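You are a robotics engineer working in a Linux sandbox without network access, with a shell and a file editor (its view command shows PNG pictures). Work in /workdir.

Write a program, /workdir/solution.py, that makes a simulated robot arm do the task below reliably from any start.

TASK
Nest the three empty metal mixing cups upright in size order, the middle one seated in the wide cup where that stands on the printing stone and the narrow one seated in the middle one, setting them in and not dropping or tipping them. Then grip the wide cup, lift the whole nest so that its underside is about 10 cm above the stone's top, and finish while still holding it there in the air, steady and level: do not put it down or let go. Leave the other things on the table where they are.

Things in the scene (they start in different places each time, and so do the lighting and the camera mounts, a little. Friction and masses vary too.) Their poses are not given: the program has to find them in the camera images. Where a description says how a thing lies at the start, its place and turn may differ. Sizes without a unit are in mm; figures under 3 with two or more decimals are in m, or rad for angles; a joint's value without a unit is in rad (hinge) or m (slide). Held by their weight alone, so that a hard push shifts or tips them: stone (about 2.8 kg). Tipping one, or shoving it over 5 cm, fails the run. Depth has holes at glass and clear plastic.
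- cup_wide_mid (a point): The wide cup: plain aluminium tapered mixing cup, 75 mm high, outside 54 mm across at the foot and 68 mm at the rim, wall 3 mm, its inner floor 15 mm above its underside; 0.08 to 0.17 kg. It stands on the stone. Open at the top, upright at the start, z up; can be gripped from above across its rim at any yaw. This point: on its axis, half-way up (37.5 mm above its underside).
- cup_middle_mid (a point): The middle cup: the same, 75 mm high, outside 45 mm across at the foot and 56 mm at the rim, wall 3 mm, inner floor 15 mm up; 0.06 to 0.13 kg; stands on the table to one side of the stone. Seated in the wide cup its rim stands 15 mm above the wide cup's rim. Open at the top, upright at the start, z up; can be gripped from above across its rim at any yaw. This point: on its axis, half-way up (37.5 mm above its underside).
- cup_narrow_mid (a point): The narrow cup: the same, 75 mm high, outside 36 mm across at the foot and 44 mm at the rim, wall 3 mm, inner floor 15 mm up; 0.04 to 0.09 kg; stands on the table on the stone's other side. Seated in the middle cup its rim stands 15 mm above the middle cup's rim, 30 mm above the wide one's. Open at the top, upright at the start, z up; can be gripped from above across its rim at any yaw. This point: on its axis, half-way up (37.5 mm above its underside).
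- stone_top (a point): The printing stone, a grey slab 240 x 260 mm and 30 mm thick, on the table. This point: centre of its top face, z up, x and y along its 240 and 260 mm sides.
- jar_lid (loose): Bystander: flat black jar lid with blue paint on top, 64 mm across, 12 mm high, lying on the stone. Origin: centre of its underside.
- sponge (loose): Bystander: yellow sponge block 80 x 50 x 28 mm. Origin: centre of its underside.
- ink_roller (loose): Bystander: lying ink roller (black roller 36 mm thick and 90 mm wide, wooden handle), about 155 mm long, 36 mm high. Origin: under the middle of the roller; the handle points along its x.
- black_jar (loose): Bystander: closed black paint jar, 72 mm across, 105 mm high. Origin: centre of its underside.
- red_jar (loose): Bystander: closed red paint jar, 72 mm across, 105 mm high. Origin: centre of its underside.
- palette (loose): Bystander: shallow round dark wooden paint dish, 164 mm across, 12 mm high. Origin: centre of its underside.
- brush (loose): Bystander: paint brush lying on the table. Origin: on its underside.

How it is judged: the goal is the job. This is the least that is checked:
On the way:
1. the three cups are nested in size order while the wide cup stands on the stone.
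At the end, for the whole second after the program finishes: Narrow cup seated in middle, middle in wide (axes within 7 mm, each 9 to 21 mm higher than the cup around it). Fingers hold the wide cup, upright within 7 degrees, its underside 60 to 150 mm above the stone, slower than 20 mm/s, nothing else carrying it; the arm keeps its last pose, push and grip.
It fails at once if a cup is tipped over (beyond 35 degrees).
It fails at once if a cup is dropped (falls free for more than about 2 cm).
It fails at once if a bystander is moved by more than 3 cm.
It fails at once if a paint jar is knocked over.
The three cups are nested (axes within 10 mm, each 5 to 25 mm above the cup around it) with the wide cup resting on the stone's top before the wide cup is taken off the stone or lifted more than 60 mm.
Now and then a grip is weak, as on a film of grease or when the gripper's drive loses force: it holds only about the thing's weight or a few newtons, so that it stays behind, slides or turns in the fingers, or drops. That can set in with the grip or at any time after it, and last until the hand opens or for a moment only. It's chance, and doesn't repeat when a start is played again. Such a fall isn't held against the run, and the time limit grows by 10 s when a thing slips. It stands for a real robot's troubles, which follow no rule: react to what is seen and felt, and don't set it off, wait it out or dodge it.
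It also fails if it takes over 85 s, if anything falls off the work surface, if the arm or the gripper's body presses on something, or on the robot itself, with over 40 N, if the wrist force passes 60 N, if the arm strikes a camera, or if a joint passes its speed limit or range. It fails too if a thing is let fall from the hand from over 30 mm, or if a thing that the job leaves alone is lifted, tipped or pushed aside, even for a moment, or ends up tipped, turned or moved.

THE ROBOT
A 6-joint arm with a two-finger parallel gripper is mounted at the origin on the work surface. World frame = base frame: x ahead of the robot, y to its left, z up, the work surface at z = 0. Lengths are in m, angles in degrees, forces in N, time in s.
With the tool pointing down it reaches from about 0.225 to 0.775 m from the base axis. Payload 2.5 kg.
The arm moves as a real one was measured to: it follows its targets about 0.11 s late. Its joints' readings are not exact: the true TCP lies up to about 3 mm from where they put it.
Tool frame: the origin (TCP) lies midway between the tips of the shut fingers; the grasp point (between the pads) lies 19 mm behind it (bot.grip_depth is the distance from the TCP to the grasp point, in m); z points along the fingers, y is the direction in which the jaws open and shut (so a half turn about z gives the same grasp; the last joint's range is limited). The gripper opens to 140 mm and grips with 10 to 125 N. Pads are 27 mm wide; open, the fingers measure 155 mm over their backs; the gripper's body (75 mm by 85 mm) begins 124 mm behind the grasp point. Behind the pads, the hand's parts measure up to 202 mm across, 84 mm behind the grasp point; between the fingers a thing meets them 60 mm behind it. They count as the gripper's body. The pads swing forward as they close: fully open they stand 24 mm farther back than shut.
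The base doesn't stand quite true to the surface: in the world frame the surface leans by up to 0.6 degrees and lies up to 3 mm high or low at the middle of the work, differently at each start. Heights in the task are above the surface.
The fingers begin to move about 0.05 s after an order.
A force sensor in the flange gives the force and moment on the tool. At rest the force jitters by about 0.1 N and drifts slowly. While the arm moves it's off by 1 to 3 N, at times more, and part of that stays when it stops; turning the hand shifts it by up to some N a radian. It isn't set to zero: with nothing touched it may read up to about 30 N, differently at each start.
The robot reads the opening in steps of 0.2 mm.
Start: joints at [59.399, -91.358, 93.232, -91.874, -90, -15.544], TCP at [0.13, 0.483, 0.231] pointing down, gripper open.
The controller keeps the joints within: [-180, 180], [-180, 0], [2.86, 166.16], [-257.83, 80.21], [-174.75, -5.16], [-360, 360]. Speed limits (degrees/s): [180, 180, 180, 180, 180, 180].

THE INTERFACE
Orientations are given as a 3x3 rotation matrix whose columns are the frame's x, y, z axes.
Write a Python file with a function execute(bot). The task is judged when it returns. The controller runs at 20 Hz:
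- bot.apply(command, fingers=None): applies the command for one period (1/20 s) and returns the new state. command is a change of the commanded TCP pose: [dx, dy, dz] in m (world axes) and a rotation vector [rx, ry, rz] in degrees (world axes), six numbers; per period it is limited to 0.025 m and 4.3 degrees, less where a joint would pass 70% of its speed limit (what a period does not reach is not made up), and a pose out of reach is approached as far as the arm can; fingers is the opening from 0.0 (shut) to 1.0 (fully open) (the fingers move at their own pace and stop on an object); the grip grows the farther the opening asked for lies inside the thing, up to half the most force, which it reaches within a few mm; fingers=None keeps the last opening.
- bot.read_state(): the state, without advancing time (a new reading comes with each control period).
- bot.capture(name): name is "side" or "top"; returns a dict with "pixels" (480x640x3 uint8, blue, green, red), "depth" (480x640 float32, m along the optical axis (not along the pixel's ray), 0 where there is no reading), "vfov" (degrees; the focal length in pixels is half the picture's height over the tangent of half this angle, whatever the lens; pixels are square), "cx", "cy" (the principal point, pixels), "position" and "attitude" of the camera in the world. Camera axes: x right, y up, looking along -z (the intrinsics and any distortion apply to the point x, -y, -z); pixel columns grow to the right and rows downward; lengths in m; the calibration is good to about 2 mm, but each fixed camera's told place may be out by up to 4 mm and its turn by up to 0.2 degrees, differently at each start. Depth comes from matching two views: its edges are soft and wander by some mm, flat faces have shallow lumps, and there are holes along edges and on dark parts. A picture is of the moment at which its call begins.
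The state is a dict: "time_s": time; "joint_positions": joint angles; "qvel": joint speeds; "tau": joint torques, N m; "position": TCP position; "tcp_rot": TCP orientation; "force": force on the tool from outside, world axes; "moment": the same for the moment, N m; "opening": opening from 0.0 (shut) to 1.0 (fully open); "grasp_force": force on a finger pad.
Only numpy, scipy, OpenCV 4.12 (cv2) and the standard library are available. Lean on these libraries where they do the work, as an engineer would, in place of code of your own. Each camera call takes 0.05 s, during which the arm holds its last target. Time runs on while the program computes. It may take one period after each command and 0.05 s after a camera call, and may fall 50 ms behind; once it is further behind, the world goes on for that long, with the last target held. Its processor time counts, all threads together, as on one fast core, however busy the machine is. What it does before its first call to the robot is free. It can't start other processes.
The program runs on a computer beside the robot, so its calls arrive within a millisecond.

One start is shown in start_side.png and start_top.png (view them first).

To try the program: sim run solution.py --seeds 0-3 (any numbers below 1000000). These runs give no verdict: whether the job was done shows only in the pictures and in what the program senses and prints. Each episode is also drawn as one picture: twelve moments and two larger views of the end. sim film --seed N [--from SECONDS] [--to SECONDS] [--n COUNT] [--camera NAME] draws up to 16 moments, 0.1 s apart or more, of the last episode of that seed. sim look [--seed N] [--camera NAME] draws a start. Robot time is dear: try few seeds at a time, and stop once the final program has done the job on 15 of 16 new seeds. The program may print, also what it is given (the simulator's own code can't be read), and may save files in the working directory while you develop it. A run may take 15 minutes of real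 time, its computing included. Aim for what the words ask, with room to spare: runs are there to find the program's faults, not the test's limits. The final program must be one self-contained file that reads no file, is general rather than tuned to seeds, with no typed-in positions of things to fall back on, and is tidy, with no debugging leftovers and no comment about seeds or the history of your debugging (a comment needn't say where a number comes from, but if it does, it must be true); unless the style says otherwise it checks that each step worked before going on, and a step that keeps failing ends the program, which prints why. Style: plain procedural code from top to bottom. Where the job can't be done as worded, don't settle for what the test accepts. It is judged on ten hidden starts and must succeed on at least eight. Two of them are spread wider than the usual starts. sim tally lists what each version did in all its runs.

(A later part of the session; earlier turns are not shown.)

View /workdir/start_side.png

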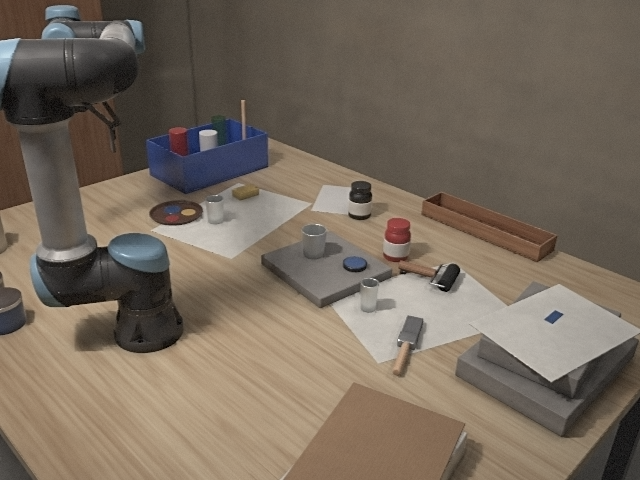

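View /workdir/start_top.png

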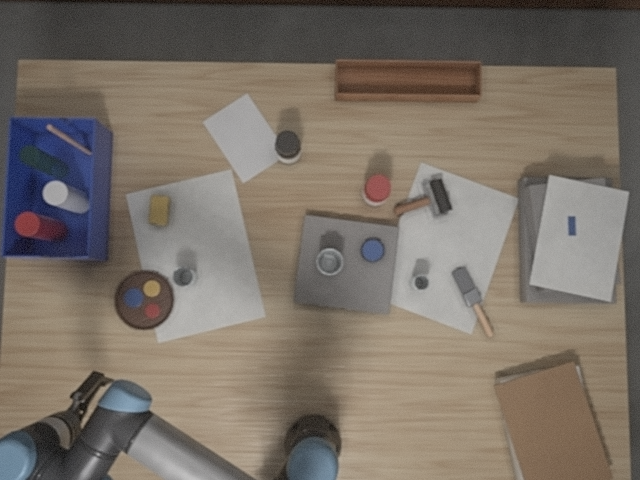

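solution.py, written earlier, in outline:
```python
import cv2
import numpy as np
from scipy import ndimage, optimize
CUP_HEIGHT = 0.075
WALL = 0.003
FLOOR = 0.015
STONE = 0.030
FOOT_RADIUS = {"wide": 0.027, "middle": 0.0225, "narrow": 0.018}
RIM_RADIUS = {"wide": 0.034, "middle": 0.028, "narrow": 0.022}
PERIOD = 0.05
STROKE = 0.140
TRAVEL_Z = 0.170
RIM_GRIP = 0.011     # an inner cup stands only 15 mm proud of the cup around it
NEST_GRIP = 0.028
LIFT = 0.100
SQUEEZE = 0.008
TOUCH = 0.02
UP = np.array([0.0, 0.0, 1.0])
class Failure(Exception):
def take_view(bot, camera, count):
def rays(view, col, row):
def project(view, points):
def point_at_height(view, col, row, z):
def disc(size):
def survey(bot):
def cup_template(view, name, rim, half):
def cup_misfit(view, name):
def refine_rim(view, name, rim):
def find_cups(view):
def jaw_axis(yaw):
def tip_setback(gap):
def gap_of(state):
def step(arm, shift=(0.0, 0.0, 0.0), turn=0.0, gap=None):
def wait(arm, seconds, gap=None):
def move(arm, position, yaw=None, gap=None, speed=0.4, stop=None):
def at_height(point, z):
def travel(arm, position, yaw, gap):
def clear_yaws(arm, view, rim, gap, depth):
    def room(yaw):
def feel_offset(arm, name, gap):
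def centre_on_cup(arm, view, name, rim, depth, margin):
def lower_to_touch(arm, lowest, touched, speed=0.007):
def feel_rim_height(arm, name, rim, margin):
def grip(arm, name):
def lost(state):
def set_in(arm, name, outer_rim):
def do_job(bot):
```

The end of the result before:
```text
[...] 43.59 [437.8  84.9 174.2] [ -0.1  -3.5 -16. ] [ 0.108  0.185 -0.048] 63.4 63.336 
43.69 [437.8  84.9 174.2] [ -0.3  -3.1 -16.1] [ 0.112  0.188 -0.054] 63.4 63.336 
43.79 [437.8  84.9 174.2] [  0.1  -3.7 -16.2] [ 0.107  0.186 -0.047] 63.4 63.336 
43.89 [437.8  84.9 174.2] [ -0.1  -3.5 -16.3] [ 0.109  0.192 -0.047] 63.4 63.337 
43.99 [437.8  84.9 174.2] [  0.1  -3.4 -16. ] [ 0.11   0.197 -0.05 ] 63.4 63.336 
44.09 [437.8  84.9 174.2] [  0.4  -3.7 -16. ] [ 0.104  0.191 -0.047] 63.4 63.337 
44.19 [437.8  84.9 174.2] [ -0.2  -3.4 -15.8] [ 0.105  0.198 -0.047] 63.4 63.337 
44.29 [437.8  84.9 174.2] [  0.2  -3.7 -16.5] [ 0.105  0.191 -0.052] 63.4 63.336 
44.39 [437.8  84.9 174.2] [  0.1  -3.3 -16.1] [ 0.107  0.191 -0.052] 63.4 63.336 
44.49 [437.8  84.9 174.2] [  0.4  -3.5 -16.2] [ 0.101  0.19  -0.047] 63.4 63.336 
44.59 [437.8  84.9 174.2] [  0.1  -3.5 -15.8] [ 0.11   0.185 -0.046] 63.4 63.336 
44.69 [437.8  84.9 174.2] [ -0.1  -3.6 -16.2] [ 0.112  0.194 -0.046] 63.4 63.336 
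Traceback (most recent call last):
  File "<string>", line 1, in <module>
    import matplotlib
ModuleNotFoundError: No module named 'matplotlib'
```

```bash
cd /workdir; cat solution.py > exp2.py; cat >> exp2.py <<'E'
def do_job(bot):
    state = bot.read_state()
    yaw = np.arctan2(state["tcp_rot"][1, 1], state["tcp_rot"][0, 1])
    arm = {"bot": bot, "position": state["position"], "yaw": yaw, "home": state["position"], "home_yaw": yaw}
    view = survey(bot); rims = find_cups(view)
    for name in ('narrow','middle'):
        centre_on_cup(arm, view, name, rims[name]+UP*.002, .014, 0.014)
        grip(arm,name)
        move(arm,at_height(arm['position'],.19))
        p=arm['position'].copy(); goal=p*[.6,.6,1]
        move(arm,goal,speed=.3,stop=lambda s:np.linalg.norm(s['position']-p)>.09)
        wait(arm,.5,.08)
    move(arm,arm['home'],arm['home_yaw']); wait(arm,.3)
    survey(bot)
E
cat wrap.txt >> exp2.py; sim run exp2.py --seeds 0-1
```

```text
seed 0: ran (27.22 s, 0.32 s of it while the program computed)
  peaks (forces smoothed over 0.04 s; joint_speed as a share of its limit): {'wrist_N': 7.47, 'joint_speed': 0.44}
  printed:
    middle 0.23961633 [ 0.5404 -0.3785  0.075 ]
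    narrow 0.2693365 [0.5078 0.3668 0.075 ]
    wide 0.28116396 [0.5465 0.1488 0.105 ]
    feel narrow 0.049 0.045 -0.023
    feel narrow 0.049 0.036 0.024
    grip narrow 0.039508 61.5800159383798 8.6667
    feel middle 0.0611 0.046 0.004
    feel middle 0.0571 0.04 -0.06
    grip middle 0.052124 61.467798608355224 20.0167
    TAG 4102650
seed 1: ran (25.44 s, 0.39 s of it while the program computed)
  peaks (forces smoothed over 0.04 s; joint_speed as a share of its limit): {'wrist_N': 7.65, 'joint_speed': 0.43}
  printed:
    narrow 0.1893877 [ 0.5027 -0.2199  0.075 ]
    middle 0.24715795 [0.5711 0.4224 0.075 ]
    wide 0.27683097 [0.4873 0.0764 0.105 ]
    feel narrow 0.0581 0.02 0.016
    feel narrow 0.0581 0.05 0.031
    grip narrow 0.039508 61.37252667162102 9.5417
    feel middle 0.0641 0.084 0.032
    feel middle 0.0651 0.039 0.024
    grip middle 0.05146 62.09894117899239 20.1417
    TAG 4074642
seed 0 drawn, picture: /workdir/pics/film_11_0.png
seed 1 drawn, picture: /workdir/pics/film_11_1.png
2 run
```

View /workdir/pics/film_11_0.png

View /workdir/pics/film_11_1.png

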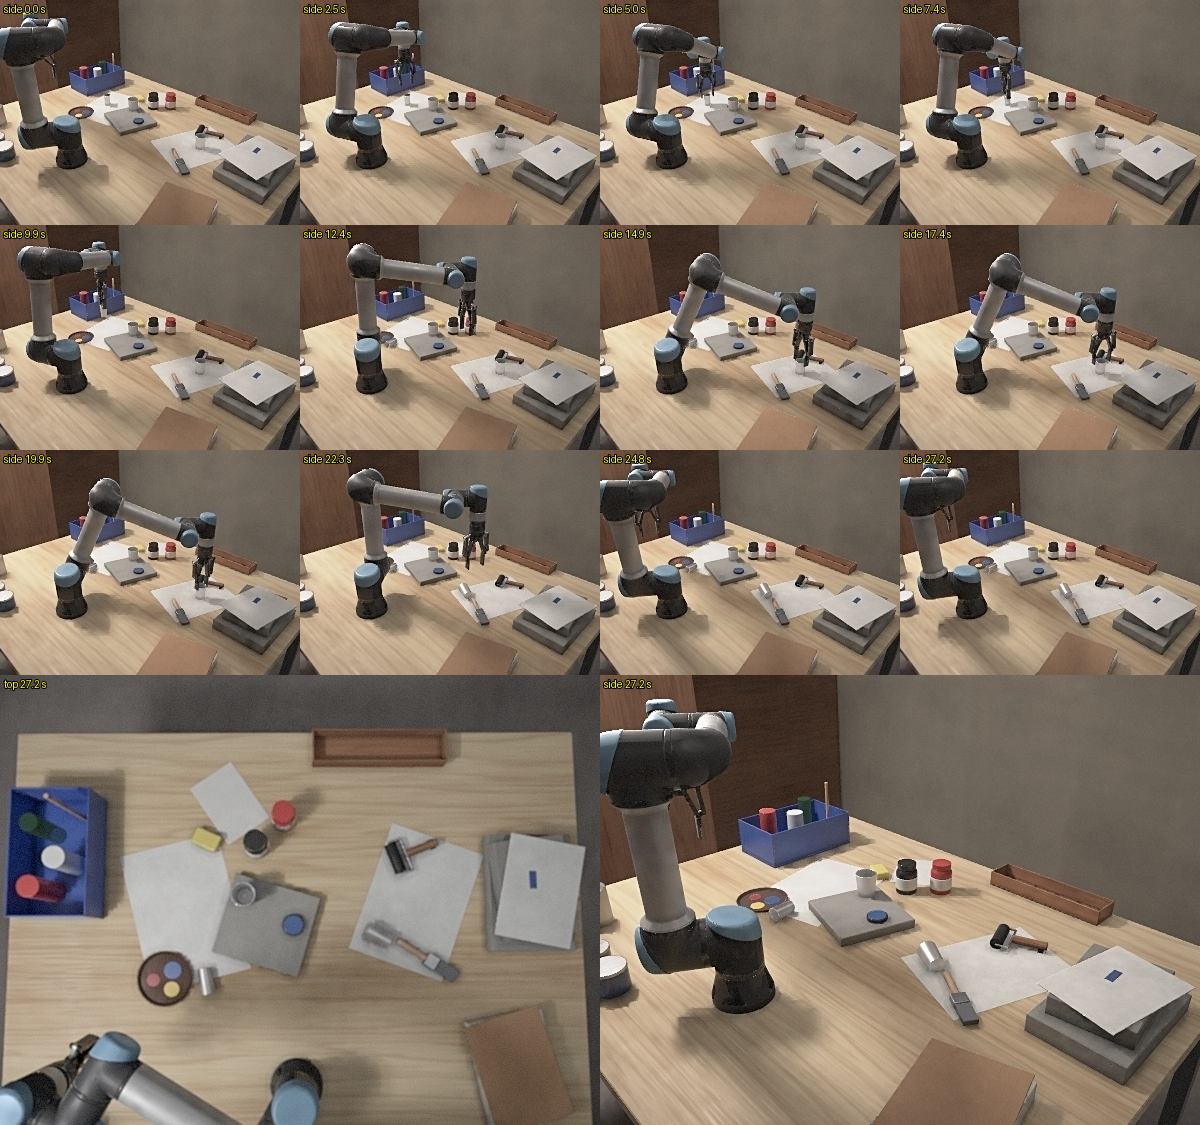

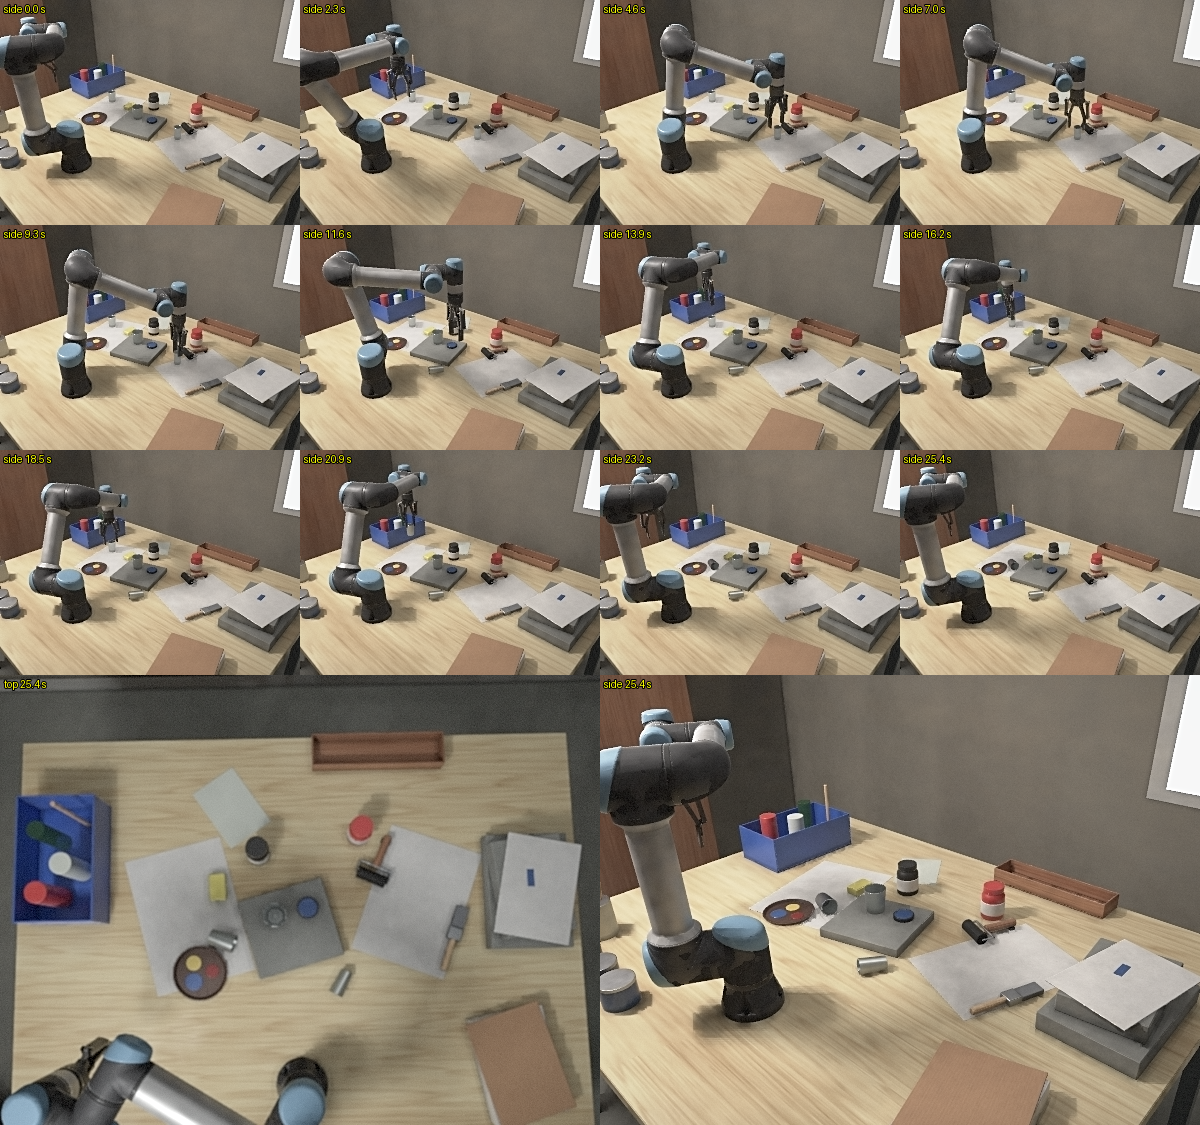

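```bash
cd /workdir; cp data/r_4102650.pkl data/lying0.pkl; cp data/r_4074642.pkl data/lying1.pkl; cat > t3.py <<'E'
import pickle,sys
from solution import *
class Fake:
    def __init__(s,c): s.c=list(c)
    def capture(s,n): return s.c.pop(0)[2]
rows=[]
for fn in ('data/lying0.pkl','data/lying1.pkl'):
    log,caps=pickle.load(open(fn,'rb'))
    a=survey(Fake(caps[:5])); b=survey(Fake(caps[5:10])); print(find_cups(b))
    diff=np.float32(b['points'][...,2]-a['points'][...,2])
    new=cv2.GaussianBlur(diff,(0,0),1)
    L,n=ndimage.label((new>.025)&b['work'])
    for i in range(1,n+1):
        m=L==i
        if m.sum()<100: continue
        P=b['points'][m]; c=P.mean(0); w,V=np.linalg.eigh(np.cov(P[:,:2].T)); ax=V[:,1]
        s=(P[:,:2]-c[:2])@ax; t=(P[:,:2]-c[:2])@V[:,0]
        k=(abs(s)<.025)&(abs(t)<.01)
        print(m.sum(),c.round(4),ax.round(2),np.sqrt(w*12).round(3),np.polyfit(s[k],diff[m][k],1).round(3),np.polyfit(s[k],P[k,2],1).round(3))
        u,v=np.rint(project(b,c)).astype(int)
        rows.append(np.vstack([cv2.resize(x[v-30:v+30,u-30:u+30],None,fx=6,fy=6,interpolation=cv2.INTER_NEAREST) for x in (np.uint8(b['pixels']),cv2.applyColorMap(np.uint8(np.clip((diff+.01)/.075*255,0,255)),cv2.COLORMAP_TURBO))]))
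cv2.imwrite('t.png',np.hstack(rows))
E
python3 t3.py
```

View /workdir/t.png

```text
wide 0.25818104 [0.5465 0.1492 0.105 ]
{'wide': array([0.54647919, 0.14923124, 0.105     ])}
500 [ 0.4286 -0.2361  0.0413] [0.4  0.92] [0.046 0.077] [0.137 0.048] [0.204 0.048]
328 [0.3014 0.2592 0.0342] [-0.98 -0.18] [0.032 0.067] [0.043 0.036] [0.126 0.037]
271 [0.1912 0.4189 0.4411] [-0.43  0.9 ] [0.045 0.135] [-2.375  0.099] [-1.88   0.424]
wide 0.2494485 [0.4868 0.0764 0.105 ]
narrow 0.388629 [0.5875 0.2415 0.075 ]
{'wide': array([0.48676902, 0.07644504, 0.105     ]), 'narrow': array([0.58748409, 0.24145866, 0.075     ])}
442 [0.4208 0.229  0.0412] [0.24 0.97] [0.043 0.073] [-0.149  0.048] [-0.01   0.047]
300 [ 0.2843 -0.1133  0.0343] [-0.9   0.43] [0.029 0.072] [0.082 0.037] [0.101 0.037]
208 [0.1667 0.4589 0.3426] [-0.52  0.85] [0.029 0.119] [0.939 0.119] [-0.015  0.334]
```

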